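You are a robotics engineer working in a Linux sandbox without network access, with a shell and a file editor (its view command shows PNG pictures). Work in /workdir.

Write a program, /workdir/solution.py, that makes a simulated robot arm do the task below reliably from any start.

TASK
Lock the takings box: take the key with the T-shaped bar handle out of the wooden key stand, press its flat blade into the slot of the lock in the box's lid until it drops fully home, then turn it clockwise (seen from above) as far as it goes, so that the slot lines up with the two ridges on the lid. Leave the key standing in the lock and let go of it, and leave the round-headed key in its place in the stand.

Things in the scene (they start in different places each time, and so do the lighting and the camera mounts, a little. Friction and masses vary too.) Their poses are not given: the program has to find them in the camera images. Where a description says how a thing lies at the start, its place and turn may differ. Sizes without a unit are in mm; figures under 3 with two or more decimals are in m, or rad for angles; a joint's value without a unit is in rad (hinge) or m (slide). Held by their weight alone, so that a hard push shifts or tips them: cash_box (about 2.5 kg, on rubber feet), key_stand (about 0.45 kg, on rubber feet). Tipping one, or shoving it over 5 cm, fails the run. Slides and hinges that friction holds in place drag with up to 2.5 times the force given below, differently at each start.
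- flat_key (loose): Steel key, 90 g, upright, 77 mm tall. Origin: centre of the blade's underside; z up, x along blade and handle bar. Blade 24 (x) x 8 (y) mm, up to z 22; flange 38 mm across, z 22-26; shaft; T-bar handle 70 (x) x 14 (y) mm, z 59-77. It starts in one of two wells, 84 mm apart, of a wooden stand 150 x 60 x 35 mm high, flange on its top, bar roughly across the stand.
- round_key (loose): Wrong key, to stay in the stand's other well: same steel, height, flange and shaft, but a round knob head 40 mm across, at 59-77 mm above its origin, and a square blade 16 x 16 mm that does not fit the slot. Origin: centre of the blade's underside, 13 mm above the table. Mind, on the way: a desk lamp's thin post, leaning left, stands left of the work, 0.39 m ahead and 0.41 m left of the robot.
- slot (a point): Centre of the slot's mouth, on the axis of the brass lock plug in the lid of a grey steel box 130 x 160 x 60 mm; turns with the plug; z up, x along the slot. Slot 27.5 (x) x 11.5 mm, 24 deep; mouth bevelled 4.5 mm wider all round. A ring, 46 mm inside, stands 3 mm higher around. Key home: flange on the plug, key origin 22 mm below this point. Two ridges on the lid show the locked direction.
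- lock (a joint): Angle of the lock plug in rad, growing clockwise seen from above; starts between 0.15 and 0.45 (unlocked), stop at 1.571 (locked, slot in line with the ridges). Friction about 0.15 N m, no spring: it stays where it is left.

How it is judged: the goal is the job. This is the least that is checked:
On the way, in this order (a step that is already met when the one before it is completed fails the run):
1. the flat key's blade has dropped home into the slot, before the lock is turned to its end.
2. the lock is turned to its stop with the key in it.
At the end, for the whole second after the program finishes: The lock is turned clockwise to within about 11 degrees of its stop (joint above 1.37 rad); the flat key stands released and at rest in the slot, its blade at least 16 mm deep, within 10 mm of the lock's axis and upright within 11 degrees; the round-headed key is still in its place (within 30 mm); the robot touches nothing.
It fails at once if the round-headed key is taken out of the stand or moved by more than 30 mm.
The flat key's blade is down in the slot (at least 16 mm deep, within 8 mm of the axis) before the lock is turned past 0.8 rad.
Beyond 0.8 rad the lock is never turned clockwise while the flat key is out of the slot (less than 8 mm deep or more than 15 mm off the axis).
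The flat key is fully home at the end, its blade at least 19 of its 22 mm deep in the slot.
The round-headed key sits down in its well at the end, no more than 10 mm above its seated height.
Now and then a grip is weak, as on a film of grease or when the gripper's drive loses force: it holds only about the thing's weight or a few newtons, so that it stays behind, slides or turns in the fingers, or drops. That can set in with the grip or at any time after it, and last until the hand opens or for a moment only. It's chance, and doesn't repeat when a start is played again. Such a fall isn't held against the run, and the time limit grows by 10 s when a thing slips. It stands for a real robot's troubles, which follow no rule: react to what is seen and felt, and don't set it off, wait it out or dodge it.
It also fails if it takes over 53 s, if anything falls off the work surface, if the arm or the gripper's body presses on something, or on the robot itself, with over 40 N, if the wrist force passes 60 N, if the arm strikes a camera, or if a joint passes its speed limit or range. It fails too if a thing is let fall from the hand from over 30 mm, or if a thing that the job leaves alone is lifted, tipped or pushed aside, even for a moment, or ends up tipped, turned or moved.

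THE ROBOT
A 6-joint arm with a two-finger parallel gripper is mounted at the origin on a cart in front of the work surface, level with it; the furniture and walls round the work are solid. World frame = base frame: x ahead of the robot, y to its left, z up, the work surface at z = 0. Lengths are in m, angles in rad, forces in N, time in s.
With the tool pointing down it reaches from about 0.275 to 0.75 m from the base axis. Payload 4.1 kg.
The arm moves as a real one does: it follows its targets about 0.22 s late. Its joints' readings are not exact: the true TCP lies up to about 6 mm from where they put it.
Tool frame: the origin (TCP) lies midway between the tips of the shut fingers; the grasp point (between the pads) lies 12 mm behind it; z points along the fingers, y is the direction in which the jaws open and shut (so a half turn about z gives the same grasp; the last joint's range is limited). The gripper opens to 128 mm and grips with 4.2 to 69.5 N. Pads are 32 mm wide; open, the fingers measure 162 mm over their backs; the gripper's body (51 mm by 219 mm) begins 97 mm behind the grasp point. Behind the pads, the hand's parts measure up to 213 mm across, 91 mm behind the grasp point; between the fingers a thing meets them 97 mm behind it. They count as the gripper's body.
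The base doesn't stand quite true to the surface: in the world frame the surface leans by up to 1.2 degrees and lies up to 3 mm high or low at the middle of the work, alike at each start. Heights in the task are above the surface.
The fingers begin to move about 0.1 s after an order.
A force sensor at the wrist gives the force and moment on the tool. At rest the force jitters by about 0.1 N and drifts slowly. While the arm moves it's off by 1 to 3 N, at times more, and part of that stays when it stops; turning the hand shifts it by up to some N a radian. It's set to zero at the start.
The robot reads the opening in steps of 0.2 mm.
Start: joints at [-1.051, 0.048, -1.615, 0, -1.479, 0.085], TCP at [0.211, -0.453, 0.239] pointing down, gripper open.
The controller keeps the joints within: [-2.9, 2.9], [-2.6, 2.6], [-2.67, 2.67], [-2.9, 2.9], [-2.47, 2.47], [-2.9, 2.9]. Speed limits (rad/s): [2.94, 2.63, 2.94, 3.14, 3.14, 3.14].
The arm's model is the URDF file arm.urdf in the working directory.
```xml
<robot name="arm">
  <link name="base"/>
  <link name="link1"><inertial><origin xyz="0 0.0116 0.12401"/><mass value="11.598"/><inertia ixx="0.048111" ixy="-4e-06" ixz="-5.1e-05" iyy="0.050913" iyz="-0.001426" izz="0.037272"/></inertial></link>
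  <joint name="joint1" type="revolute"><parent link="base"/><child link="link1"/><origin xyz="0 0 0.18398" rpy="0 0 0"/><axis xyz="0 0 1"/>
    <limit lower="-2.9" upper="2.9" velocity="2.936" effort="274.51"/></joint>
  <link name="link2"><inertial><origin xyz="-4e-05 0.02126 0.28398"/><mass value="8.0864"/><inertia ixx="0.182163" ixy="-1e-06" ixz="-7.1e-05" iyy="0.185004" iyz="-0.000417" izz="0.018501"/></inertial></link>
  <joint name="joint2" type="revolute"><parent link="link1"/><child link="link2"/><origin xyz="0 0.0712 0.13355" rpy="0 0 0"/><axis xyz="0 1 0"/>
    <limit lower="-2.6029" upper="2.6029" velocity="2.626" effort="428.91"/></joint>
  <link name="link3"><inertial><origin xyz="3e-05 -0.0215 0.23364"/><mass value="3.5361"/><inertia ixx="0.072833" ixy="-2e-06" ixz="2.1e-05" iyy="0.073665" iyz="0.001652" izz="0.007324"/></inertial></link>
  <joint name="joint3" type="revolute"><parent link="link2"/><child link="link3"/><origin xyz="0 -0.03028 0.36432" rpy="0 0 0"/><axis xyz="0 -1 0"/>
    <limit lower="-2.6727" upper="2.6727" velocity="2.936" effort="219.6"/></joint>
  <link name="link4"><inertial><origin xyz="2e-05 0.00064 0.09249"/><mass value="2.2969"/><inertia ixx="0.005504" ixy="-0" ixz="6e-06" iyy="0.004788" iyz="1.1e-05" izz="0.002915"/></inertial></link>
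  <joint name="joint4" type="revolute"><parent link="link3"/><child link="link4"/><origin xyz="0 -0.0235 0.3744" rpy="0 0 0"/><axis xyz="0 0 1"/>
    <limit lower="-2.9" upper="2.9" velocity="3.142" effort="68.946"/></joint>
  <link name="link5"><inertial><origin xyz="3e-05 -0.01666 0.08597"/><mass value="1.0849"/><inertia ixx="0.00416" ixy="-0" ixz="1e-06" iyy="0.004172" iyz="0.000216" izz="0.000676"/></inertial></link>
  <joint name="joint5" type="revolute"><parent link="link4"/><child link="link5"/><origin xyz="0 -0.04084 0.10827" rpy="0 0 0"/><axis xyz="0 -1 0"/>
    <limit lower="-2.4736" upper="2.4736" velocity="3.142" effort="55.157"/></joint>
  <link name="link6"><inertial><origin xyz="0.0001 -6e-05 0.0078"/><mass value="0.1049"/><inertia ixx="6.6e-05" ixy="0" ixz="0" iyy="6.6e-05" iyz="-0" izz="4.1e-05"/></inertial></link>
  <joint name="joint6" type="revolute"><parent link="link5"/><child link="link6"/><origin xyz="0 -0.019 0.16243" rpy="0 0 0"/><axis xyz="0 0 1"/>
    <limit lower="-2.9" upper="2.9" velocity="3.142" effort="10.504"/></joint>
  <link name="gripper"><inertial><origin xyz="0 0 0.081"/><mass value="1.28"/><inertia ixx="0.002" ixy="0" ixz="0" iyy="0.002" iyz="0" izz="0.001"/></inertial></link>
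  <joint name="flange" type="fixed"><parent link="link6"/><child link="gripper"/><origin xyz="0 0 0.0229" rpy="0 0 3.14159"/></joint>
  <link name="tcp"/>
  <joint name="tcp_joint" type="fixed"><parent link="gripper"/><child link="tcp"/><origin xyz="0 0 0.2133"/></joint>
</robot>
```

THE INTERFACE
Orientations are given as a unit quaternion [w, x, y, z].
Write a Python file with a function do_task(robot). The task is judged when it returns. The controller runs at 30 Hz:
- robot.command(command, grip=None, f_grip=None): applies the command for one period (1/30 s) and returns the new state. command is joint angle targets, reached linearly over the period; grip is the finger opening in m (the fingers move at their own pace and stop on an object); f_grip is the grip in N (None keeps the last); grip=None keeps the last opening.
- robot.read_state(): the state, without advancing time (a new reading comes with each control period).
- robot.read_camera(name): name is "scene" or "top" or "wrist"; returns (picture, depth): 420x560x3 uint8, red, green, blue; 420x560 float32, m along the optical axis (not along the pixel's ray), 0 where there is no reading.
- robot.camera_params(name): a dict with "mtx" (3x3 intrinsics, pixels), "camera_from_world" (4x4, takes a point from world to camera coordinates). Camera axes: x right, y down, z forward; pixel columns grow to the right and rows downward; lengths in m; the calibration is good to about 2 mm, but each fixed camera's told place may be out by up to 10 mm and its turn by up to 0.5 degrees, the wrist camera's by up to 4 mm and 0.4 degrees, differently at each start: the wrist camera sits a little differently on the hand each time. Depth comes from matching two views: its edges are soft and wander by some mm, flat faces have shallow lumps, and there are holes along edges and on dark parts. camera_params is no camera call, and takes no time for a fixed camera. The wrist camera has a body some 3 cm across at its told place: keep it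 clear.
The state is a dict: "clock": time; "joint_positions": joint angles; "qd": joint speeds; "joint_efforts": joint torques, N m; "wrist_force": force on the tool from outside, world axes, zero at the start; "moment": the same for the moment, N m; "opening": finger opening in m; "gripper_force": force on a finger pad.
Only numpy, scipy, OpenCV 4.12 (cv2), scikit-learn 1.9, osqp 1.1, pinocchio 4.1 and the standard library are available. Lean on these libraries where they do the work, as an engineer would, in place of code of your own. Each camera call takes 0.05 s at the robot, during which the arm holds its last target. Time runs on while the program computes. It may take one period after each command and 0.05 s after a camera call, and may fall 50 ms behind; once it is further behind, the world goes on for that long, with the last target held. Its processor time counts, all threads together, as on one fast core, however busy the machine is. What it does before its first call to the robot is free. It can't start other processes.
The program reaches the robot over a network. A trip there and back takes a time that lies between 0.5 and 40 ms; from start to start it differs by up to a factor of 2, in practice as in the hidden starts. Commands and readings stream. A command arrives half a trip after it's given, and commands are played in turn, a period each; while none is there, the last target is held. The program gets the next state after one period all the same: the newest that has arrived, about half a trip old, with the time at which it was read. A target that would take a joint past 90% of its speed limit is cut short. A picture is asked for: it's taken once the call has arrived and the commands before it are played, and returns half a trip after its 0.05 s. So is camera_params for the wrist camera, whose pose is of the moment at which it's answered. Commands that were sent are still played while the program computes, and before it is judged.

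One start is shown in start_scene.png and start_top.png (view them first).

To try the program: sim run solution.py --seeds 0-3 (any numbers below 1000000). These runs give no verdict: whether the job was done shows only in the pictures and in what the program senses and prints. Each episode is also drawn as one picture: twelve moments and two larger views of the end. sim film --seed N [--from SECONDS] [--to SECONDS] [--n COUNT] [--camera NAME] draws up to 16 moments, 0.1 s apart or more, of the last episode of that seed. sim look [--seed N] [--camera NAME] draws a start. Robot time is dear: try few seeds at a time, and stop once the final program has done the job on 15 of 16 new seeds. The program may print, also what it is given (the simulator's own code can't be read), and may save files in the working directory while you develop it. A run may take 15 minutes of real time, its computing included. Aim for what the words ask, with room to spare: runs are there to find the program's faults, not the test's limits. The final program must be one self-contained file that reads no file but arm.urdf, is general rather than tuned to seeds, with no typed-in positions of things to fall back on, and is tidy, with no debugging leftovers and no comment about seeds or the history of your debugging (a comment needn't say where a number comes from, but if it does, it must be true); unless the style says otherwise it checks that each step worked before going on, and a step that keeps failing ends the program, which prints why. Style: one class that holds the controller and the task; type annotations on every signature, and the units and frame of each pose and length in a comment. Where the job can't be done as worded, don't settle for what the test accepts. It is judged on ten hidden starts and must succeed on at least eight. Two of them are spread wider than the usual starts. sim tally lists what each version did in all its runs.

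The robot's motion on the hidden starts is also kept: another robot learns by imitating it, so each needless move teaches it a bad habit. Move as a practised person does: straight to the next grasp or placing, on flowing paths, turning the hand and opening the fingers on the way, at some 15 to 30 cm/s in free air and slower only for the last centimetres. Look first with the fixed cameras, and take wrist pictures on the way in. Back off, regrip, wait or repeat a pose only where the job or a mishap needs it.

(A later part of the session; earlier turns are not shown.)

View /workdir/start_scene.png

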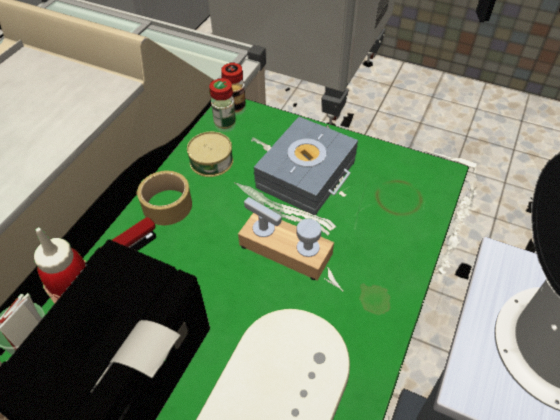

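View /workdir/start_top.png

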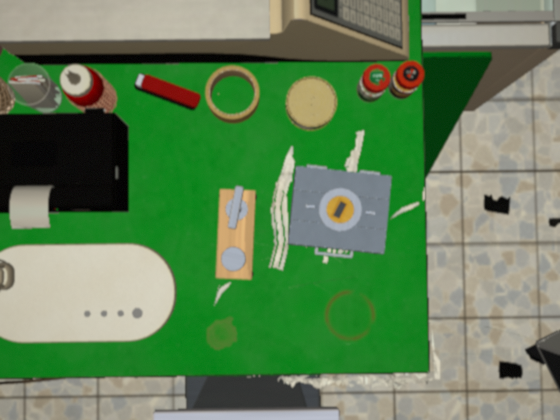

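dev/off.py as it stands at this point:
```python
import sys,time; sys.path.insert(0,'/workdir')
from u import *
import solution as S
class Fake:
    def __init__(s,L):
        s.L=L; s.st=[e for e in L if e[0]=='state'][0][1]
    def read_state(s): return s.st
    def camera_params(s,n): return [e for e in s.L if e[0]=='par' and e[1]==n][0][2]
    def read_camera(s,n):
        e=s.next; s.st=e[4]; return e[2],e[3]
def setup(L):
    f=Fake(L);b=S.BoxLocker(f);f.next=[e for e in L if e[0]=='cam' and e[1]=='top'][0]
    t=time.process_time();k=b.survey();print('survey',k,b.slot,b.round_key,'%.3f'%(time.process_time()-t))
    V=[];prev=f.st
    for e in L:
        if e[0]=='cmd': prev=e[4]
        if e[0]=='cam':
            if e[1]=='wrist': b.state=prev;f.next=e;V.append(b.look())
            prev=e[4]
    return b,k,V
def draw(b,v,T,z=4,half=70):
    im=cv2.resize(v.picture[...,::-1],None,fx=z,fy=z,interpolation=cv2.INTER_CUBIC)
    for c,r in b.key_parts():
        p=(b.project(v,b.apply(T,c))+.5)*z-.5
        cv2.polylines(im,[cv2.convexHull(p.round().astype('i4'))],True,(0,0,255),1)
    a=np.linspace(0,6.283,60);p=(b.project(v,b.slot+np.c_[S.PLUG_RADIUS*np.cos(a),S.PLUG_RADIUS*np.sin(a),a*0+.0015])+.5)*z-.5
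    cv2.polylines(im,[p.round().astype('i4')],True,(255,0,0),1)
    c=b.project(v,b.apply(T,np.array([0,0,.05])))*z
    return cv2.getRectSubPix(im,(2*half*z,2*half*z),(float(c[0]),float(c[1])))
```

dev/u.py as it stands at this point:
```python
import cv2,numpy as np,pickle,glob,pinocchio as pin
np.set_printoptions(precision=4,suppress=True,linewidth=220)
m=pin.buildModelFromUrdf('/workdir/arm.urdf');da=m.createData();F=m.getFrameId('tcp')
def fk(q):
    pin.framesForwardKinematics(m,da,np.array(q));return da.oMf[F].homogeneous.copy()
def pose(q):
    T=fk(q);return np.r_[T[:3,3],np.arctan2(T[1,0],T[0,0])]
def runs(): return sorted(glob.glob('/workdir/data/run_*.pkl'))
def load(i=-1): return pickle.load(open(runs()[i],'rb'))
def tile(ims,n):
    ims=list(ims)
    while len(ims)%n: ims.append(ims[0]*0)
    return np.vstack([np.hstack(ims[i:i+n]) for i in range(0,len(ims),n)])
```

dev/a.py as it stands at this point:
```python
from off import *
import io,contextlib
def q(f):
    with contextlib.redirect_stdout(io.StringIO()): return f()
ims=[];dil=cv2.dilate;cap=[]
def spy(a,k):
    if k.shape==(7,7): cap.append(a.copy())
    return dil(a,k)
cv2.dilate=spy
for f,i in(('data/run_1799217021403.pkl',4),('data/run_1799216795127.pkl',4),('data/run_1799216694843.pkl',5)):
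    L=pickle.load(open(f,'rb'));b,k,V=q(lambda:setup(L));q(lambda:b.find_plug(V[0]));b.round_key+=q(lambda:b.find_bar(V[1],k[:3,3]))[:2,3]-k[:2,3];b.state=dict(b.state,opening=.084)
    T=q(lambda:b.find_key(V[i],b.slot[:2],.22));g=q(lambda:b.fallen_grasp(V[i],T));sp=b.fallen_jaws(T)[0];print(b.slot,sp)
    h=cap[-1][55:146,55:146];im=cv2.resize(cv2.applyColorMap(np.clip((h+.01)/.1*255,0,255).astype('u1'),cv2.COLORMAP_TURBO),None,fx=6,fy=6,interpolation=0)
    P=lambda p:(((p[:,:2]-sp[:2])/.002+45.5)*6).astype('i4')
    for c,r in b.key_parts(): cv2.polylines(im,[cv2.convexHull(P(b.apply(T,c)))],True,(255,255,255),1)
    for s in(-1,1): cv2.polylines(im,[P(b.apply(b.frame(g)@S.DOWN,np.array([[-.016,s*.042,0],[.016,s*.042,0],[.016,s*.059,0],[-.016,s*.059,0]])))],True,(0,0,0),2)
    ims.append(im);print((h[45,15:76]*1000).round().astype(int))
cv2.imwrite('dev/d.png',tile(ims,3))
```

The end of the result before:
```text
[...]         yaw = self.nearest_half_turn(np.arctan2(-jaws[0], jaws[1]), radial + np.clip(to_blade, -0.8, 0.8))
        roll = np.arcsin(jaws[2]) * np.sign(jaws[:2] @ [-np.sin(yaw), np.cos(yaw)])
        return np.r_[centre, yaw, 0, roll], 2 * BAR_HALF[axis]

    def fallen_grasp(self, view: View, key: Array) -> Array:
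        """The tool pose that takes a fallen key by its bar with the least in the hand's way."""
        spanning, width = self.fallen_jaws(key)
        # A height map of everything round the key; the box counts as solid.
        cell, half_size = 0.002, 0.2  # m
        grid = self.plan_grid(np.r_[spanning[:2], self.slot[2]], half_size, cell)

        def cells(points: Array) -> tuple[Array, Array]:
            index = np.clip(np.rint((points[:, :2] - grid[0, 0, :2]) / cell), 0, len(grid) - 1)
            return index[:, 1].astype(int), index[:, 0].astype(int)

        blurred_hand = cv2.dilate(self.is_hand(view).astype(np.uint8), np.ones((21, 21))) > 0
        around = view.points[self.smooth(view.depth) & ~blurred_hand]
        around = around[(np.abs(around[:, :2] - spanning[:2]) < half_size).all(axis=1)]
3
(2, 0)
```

```bash
cd /workdir; cat > dev/a.py <<'E'
from off import *
import io,contextlib
def q(f):
    with contextlib.redirect_stdout(io.StringIO()): return f()
for f in runs()[1:15]:
    L=pickle.load(open(f,'rb'));b,k,V=q(lambda:setup(L));ok=b.find_plug(V[0]);s0=b.slot.copy();worst=0
    for a in np.arange(0,6.28,.8):
        b.slot=s0+[.02*np.cos(a),.02*np.sin(a),.008*np.sin(3*a)];b.find_plug(V[0]);worst=max(worst,np.linalg.norm(b.slot-s0))
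    T=b.find_bar(V[1],k[:3,3]);miss=0
    for a in np.arange(0,6.28,.8):
        T2=b.find_bar(V[1],T[:3,3]+[.02*np.cos(a),.02*np.sin(a),.01*np.sin(3*a)]);miss=max(miss,1 if T2 is None else np.linalg.norm(T2[:3,3]-T[:3,3]))
    r=lambda P:(lambda c:np.median(c[...,2]/c[...,:2].max(-1)))(b.sample(V[1],b.apply(T,np.array(P))[None]))
    print(f[-12:],ok,'plug %.4f bar %.4f'%(worst,miss),'steel %.2f wood %.2f'%(r([[x,0,.077] for x in(-.02,0,.02)]),r([[0,y,.022] for y in(-.023,.023)])))
E
python dev/a.py; sim run solution.py --seeds 100-107
```

```text
16098223.pkl True plug 0.0005 bar 0.0000 steel 1.00 wood 0.56
16413504.pkl True plug 0.0007 bar 0.0000 steel 1.01 wood 0.61
16416107.pkl True plug 0.0002 bar 0.0000 steel 1.03 wood 0.58
16418164.pkl True plug 0.0003 bar 0.0000 steel 1.05 wood 0.72
16440619.pkl True plug 0.0004 bar 0.0000 steel 0.94 wood 0.56
16515596.pkl True plug 0.0007 bar 0.0000 steel 1.08 wood 0.63
16516837.pkl True plug 0.0003 bar 0.0000 steel 1.16 wood 0.67
16517426.pkl True plug 0.0008 bar 0.0000 steel 1.04 wood 0.58
16694843.pkl True plug 0.0008 bar 0.0000 steel 1.04 wood 0.58
16795127.pkl True plug 0.0003 bar 0.0000 steel 1.13 wood 0.66
17021403.pkl True plug 0.0003 bar 0.0000 steel 1.01 wood 0.58
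17027050.pkl True plug 0.0004 bar 0.0000 steel 1.06 wood 0.60
17030006.pkl True plug 0.0003 bar 0.0000 steel 1.01 wood 0.55
17075526.pkl True plug 0.0005 bar 0.0000 steel 1.01 wood 0.65
seed 100: ran (13.19 s)
  peaks (forces smoothed over 0.04 s; joint_speed as a share of its limit): {'wrist_N': 13.02, 'joint_speed': 0.29}
  printed:
    The box is locked.
seed 101: ran (21.19 s)
  peaks (forces smoothed over 0.04 s; joint_speed as a share of its limit): {'wrist_N': 7.81, 'joint_speed': 0.29}
  printed:
    Not locked yet: the key slipped on its way home.
    Not locked yet: the key slipped on its way home.
    The box is locked.
seed 102: ran (13.42 s)
  peaks (forces smoothed over 0.04 s; joint_speed as a share of its limit): {'wrist_N': 10.32, 'joint_speed': 0.29}
  printed:
    The box is locked.
seed 103: ran (13.27 s)
  peaks (forces smoothed over 0.04 s; joint_speed as a share of its limit): {'wrist_N': 9.41, 'joint_speed': 0.29}
  printed:
    The box is locked.
seed 104: ran (17.57 s)
  peaks (forces smoothed over 0.04 s; joint_speed as a share of its limit): {'wrist_N': 11.87, 'joint_speed': 0.29}
  printed:
    Not locked yet: the key slipped on its way home.
    The box is locked.
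seed 105: ran (13.1 s)
  peaks (forces smoothed over 0.04 s; joint_speed as a share of its limit): {'wrist_N': 8.28, 'joint_speed': 0.29}
  printed:
    The box is locked.
seed 106: ran (13.86 s)
  peaks (forces smoothed over 0.04 s; joint_speed as a share of its limit): {'wrist_N': 11.22, 'joint_speed': 0.29}
  printed:
    The box is locked.
seed 107: ran (13.23 s)
  peaks (forces smoothed over 0.04 s; joint_speed as a share of its limit): {'wrist_N': 10.23, 'joint_speed': 0.28}
  printed:
    The box is locked.
seed 100 drawn, picture: /workdir/pics/film_26_100.png
seed 101 drawn, picture: /workdir/pics/film_26_101.png
seed 102 drawn, picture: /workdir/pics/film_26_102.png
seed 103 drawn, picture: /workdir/pics/film_26_103.png
seed 104 drawn, picture: /workdir/pics/film_26_104.png
seed 105 drawn, picture: /workdir/pics/film_26_105.png
seed 106 drawn, picture: /workdir/pics/film_26_106.png
seed 107 drawn, picture: /workdir/pics/film_26_107.png
8 run
```

```bash
cd /workdir; sim film --seed 101 --from 3.6 --to 12.6 --n 16 --camera wrist; sim film --seed 104 --from 3.8 --to 6.0 --n 12 --camera wrist; cat > dev/ends.py <<'E'
import sys,glob
from u import *
ims=[]
for s in sys.argv[1:]:
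    f=sorted(glob.glob(f'/workdir/pics/film_*_{s}.png'))[-1];im=cv2.imread(f)[675:]
    a=im[120:350,180:440];b=cv2.resize(im[60:360,700:1060],(276,230));x=np.hstack([a,b]);cv2.putText(x,s,(5,20),0,.7,(0,255,255),2);ims.append(x)
cv2.imwrite('/workdir/dev/d.png',tile(ims,3))
E
python dev/ends.py 100 101 102 103 104 105 106 107; ls -t pics | head -3
```

View /workdir/dev/d.png

```text
picture: /workdir/pics/part_2_101.png
picture: /workdir/pics/part_3_104.png
part_3_104.png
part_2_101.png
film_26_107.png
```

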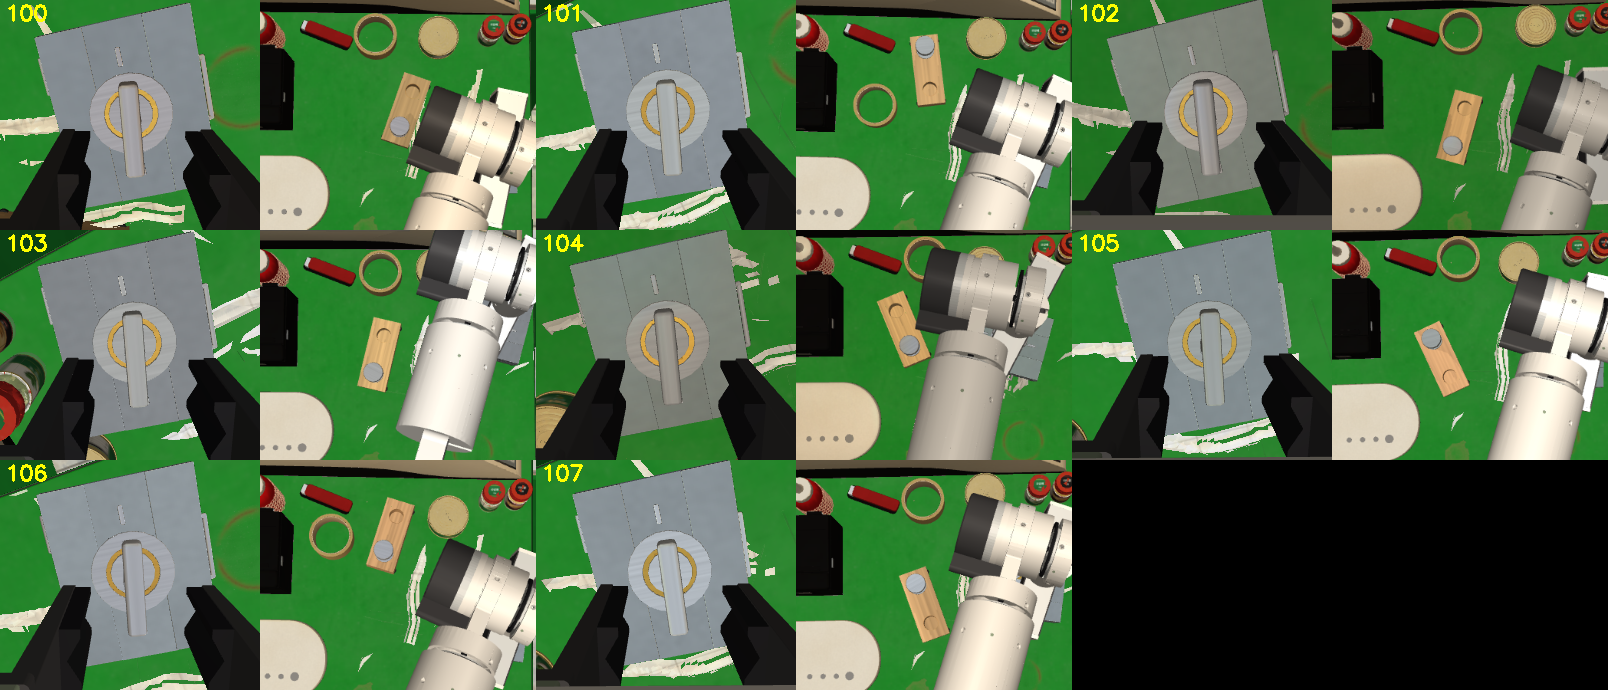

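View /workdir/pics/part_2_101.png

View /workdir/pics/part_3_104.png

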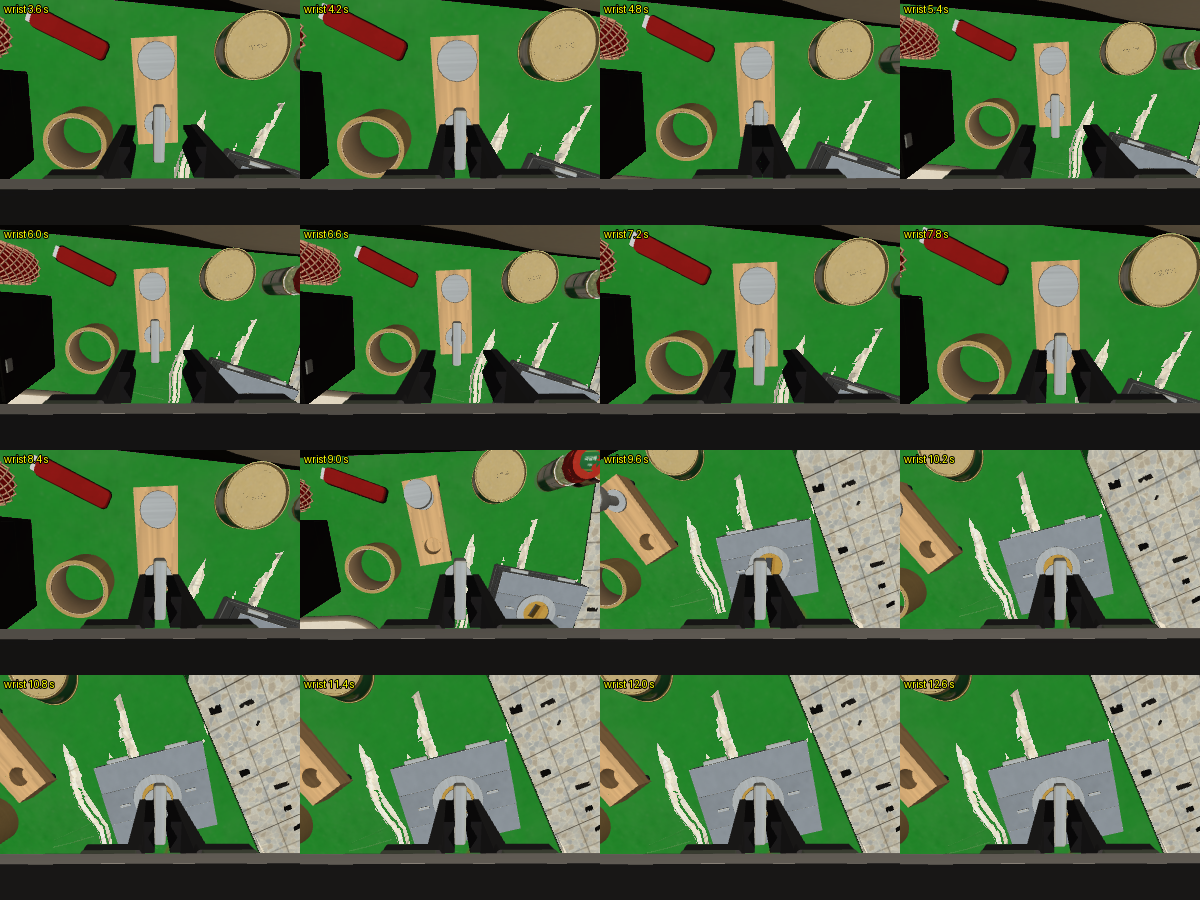

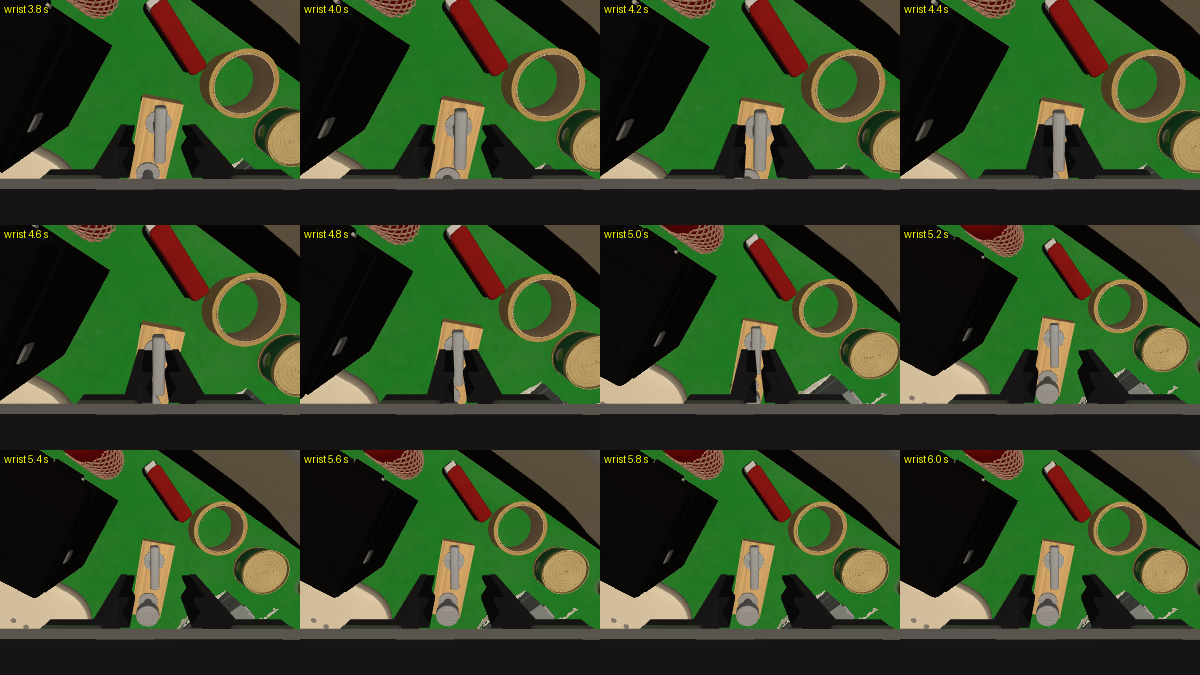

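```bash
cd /workdir; f=$(sim film --seed 101 --from 11.0 --to 14.0 --n 16 --camera wrist | awk '{print $2}'); python -c "
import cv2,numpy as np
im=cv2.imread('$f');t=[]
for r in range(4):
  for c in range(4):
    x=im[r*225:(r+1)*225,c*300:(c+1)*300];y=cv2.resize(x[90:185,120:200],None,fx=3,fy=3,interpolation=cv2.INTER_CUBIC);y[:16,:80]=x[:16,:80];t.append(y)
cv2.imwrite('dev/d.png',np.vstack([np.hstack(t[:8]),np.hstack(t[8:])]))"
```

View /workdir/dev/d.png

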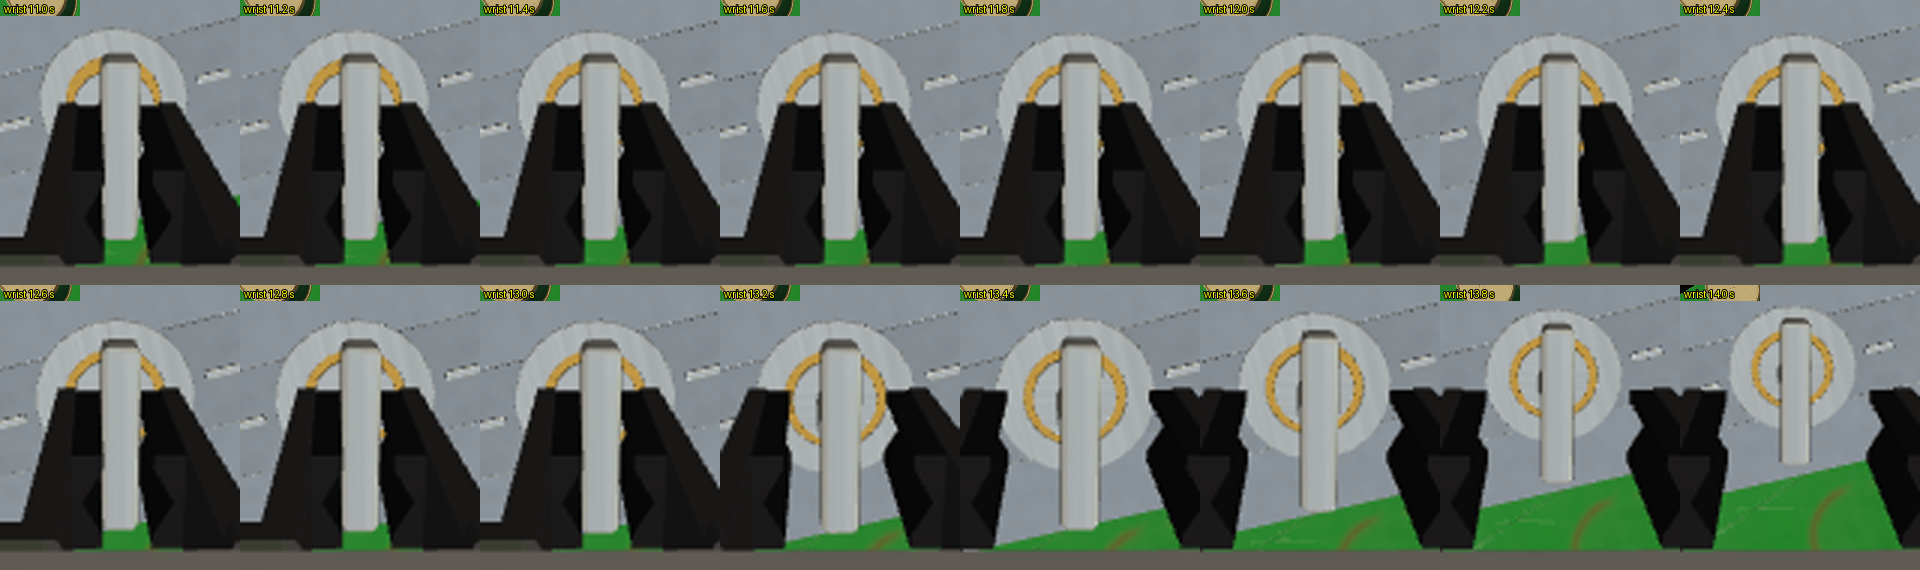

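```bash
cd /workdir; sim run solution.py --seeds 108-115 | grep -v drawn; python dev/ends.py 108 109 110 111 112 113 114 115
```

View /workdir/dev/d.png

```text
seed 108: ran (13.07 s)
  peaks (forces smoothed over 0.04 s; joint_speed as a share of its limit): {'wrist_N': 8.86, 'joint_speed': 0.29}
  printed:
    The box is locked.
seed 109: ran (12.95 s)
  peaks (forces smoothed over 0.04 s; joint_speed as a share of its limit): {'wrist_N': 8.03, 'joint_speed': 0.28}
  printed:
    The box is locked.
seed 110: ran (13.47 s)
  peaks (forces smoothed over 0.04 s; joint_speed as a share of its limit): {'wrist_N': 14.1, 'joint_speed': 0.29}
  printed:
    The box is locked.
seed 111: ran (13.28 s)
  peaks (forces smoothed over 0.04 s; joint_speed as a share of its limit): {'wrist_N': 15.02, 'joint_speed': 0.29}
  printed:
    The box is locked.
seed 112: ran (13.82 s)
  peaks (forces smoothed over 0.04 s; joint_speed as a share of its limit): {'wrist_N': 12.68, 'joint_speed': 0.3}
  printed:
    The box is locked.
seed 113: ran (12.9 s)
  peaks (forces smoothed over 0.04 s; joint_speed as a share of its limit): {'wrist_N': 10.37, 'joint_speed': 0.29}
  printed:
    The box is locked.
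seed 114: ran (12.72 s)
  peaks (forces smoothed over 0.04 s; joint_speed as a share of its limit): {'wrist_N': 11.92, 'joint_speed': 0.29}
  printed:
    The box is locked.
seed 115: ran (13.53 s)
  peaks (forces smoothed over 0.04 s; joint_speed as a share of its limit): {'wrist_N': 11.01, 'joint_speed': 0.29}
  printed:
    The box is locked.
8 run
```

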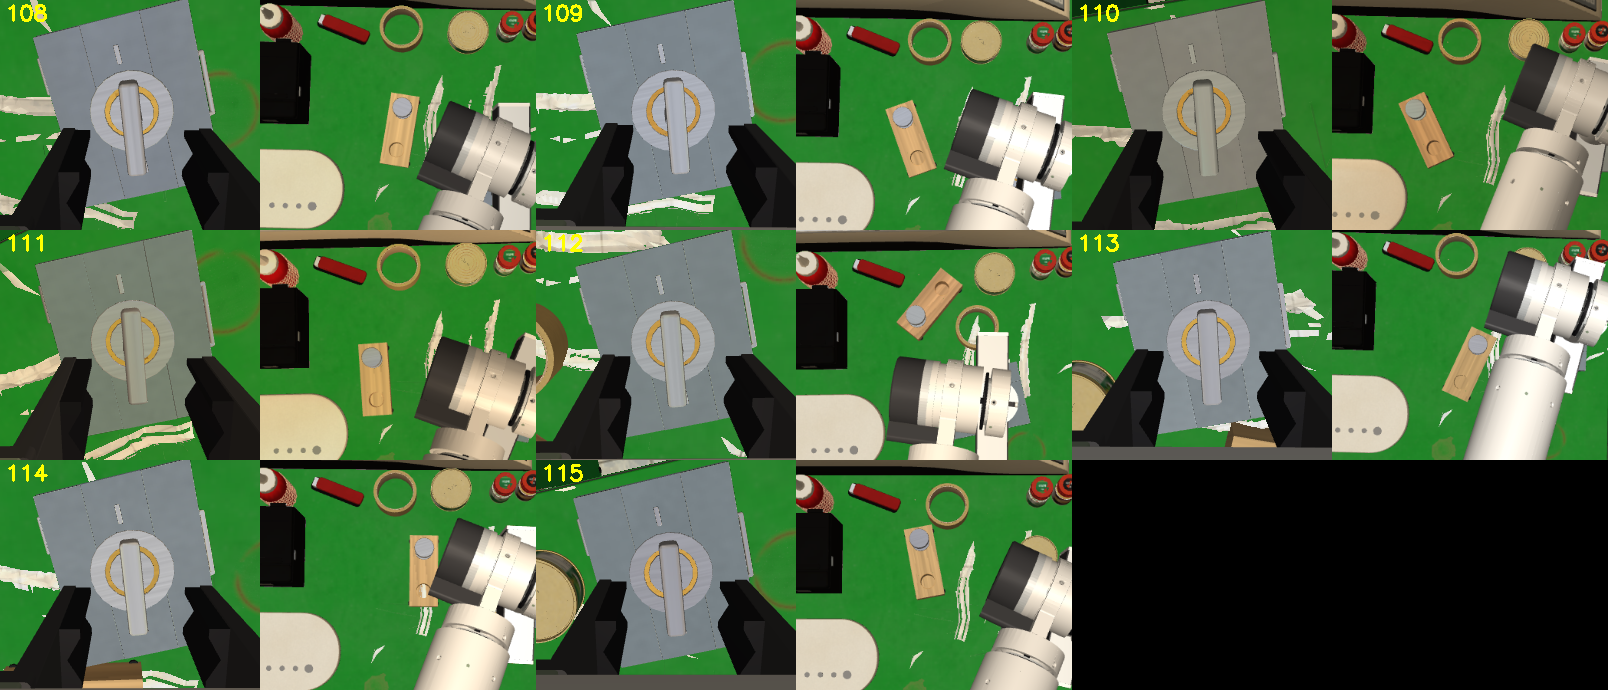

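```bash
cd /workdir; cat > dev/a.py <<'E'
from off import *
import io,contextlib,ast
for f,i in(('data/run_1799217021403.pkl',4),('data/run_1799217280044.pkl',4),('data/run_1799217030006.pkl',4),('data/run_1799216795127.pkl',4),('data/run_1799216694843.pkl',5)):
    with contextlib.redirect_stdout(io.StringIO()):
        L=pickle.load(open(f,'rb'));b,k,V=setup(L);b.find_plug(V[0]);b.round_key+=b.find_bar(V[1],k[:3,3])[:2,3]-k[:2,3];b.state=dict(b.state,opening=.084)
    T=b.find_key(V[i],b.slot[:2],.22);print(b.fallen_grasp(V[i],T),b.fallen_jaws(T)[0])
t=ast.parse(open('solution.py').read())
print('classes',[n.name for n in ast.walk(t) if isinstance(n,ast.ClassDef)],'unannotated',[n.name for n in ast.walk(t) if isinstance(n,ast.FunctionDef) and (n.returns is None or any(a.annotation is None and a.arg!='self' for a in n.args.args))])
E
python dev/a.py; grep -n -i "debug\|seed\|print(" solution.py; sim tally | tail -25
```

```text
[ 0.4933 -0.0678  0.0021  1.4143  0.      0.0287] [ 0.4905 -0.0855  0.0051  1.4143  0.      0.0287]
[ 0.4931 -0.068   0.0019  1.4272 -0.      0.025 ] [ 0.4906 -0.0858  0.0049  1.4272  0.      0.025 ]
[ 0.4997 -0.0128  0.0285 -1.8838  0.     -0.224 ] [ 0.5016 -0.0134  0.0373 -1.8838  0.     -0.224 ]
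[ 0.4995 -0.0022  0.03   -1.6089  0.1666 -0.0297] [ 0.4999  0.0027  0.0369 -1.604   0.     -0.0292]
[ 0.3852 -0.2443  0.0605  1.114  -0.      0.0093] [ 0.3853 -0.2443  0.0665  1.114   0.      0.0093]
classes ['BoxLocker'] unannotated []
961:                print("The box is locked.")
963:            print(f"Not locked yet: {trouble or 'the key is not seen in the locked position'}.")
972:        print(f"Stopped: {reason}.")
version 1, dev/cap.py: 1 runs, on seeds 0; peak wrist force 0 N, highest fall 0 mm, largest shift of a thing to be left alone 0 mm
version 2, dev/run.py: 1 runs, on seeds 0; peak wrist force 1 N, highest fall 0 mm, largest shift of a thing to be left alone 0 mm
version 3, dev/run.py: 1 runs, on seeds 0; peak wrist force 14 N, highest fall 0 mm, largest shift of a thing to be left alone 0 mm
version 4, dev/run.py: 4 runs, on seeds 1-4; peak wrist force 13 N, highest fall 0 mm, largest shift of a thing to be left alone 3 mm
version 5, dev/run.py: 3 runs, on seeds 5-7; peak wrist force 9 N, highest fall 853 mm, largest shift of a thing to be left alone 0 mm
version 6, dev/run.py: 1 runs, on seeds 7; peak wrist force 31 N, highest fall 20 mm, largest shift of a thing to be left alone 0 mm
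version 7, dev/run.py: 1 runs, on seeds 8; peak wrist force 11 N, highest fall 49 mm, largest shift of a thing to be left alone 0 mm
version 8, dev/run.py: 3 runs, on seeds 9-11; peak wrist force 17 N, highest fall 65 mm, largest shift of a thing to be left alone 2 mm
version 9, dev/run.py: 1 runs, on seeds 12; peak wrist force 8 N, highest fall 0 mm, largest shift of a thing to be left alone 0 mm
version 10, dev/run.py: 1 runs, on seeds 12; peak wrist force 10 N, highest fall 0 mm, largest shift of a thing to be left alone 0 mm
version 11, dev/run.py: 1 runs, on seeds 10; peak wrist force 10 N, highest fall 62 mm, largest shift of a thing to be left alone 2 mm
version 12, solution.py as it stands: 16 runs, on seeds 100-115; peak wrist force 15 N, highest fall 0 mm, largest shift of a thing to be left alone 1 mm
```

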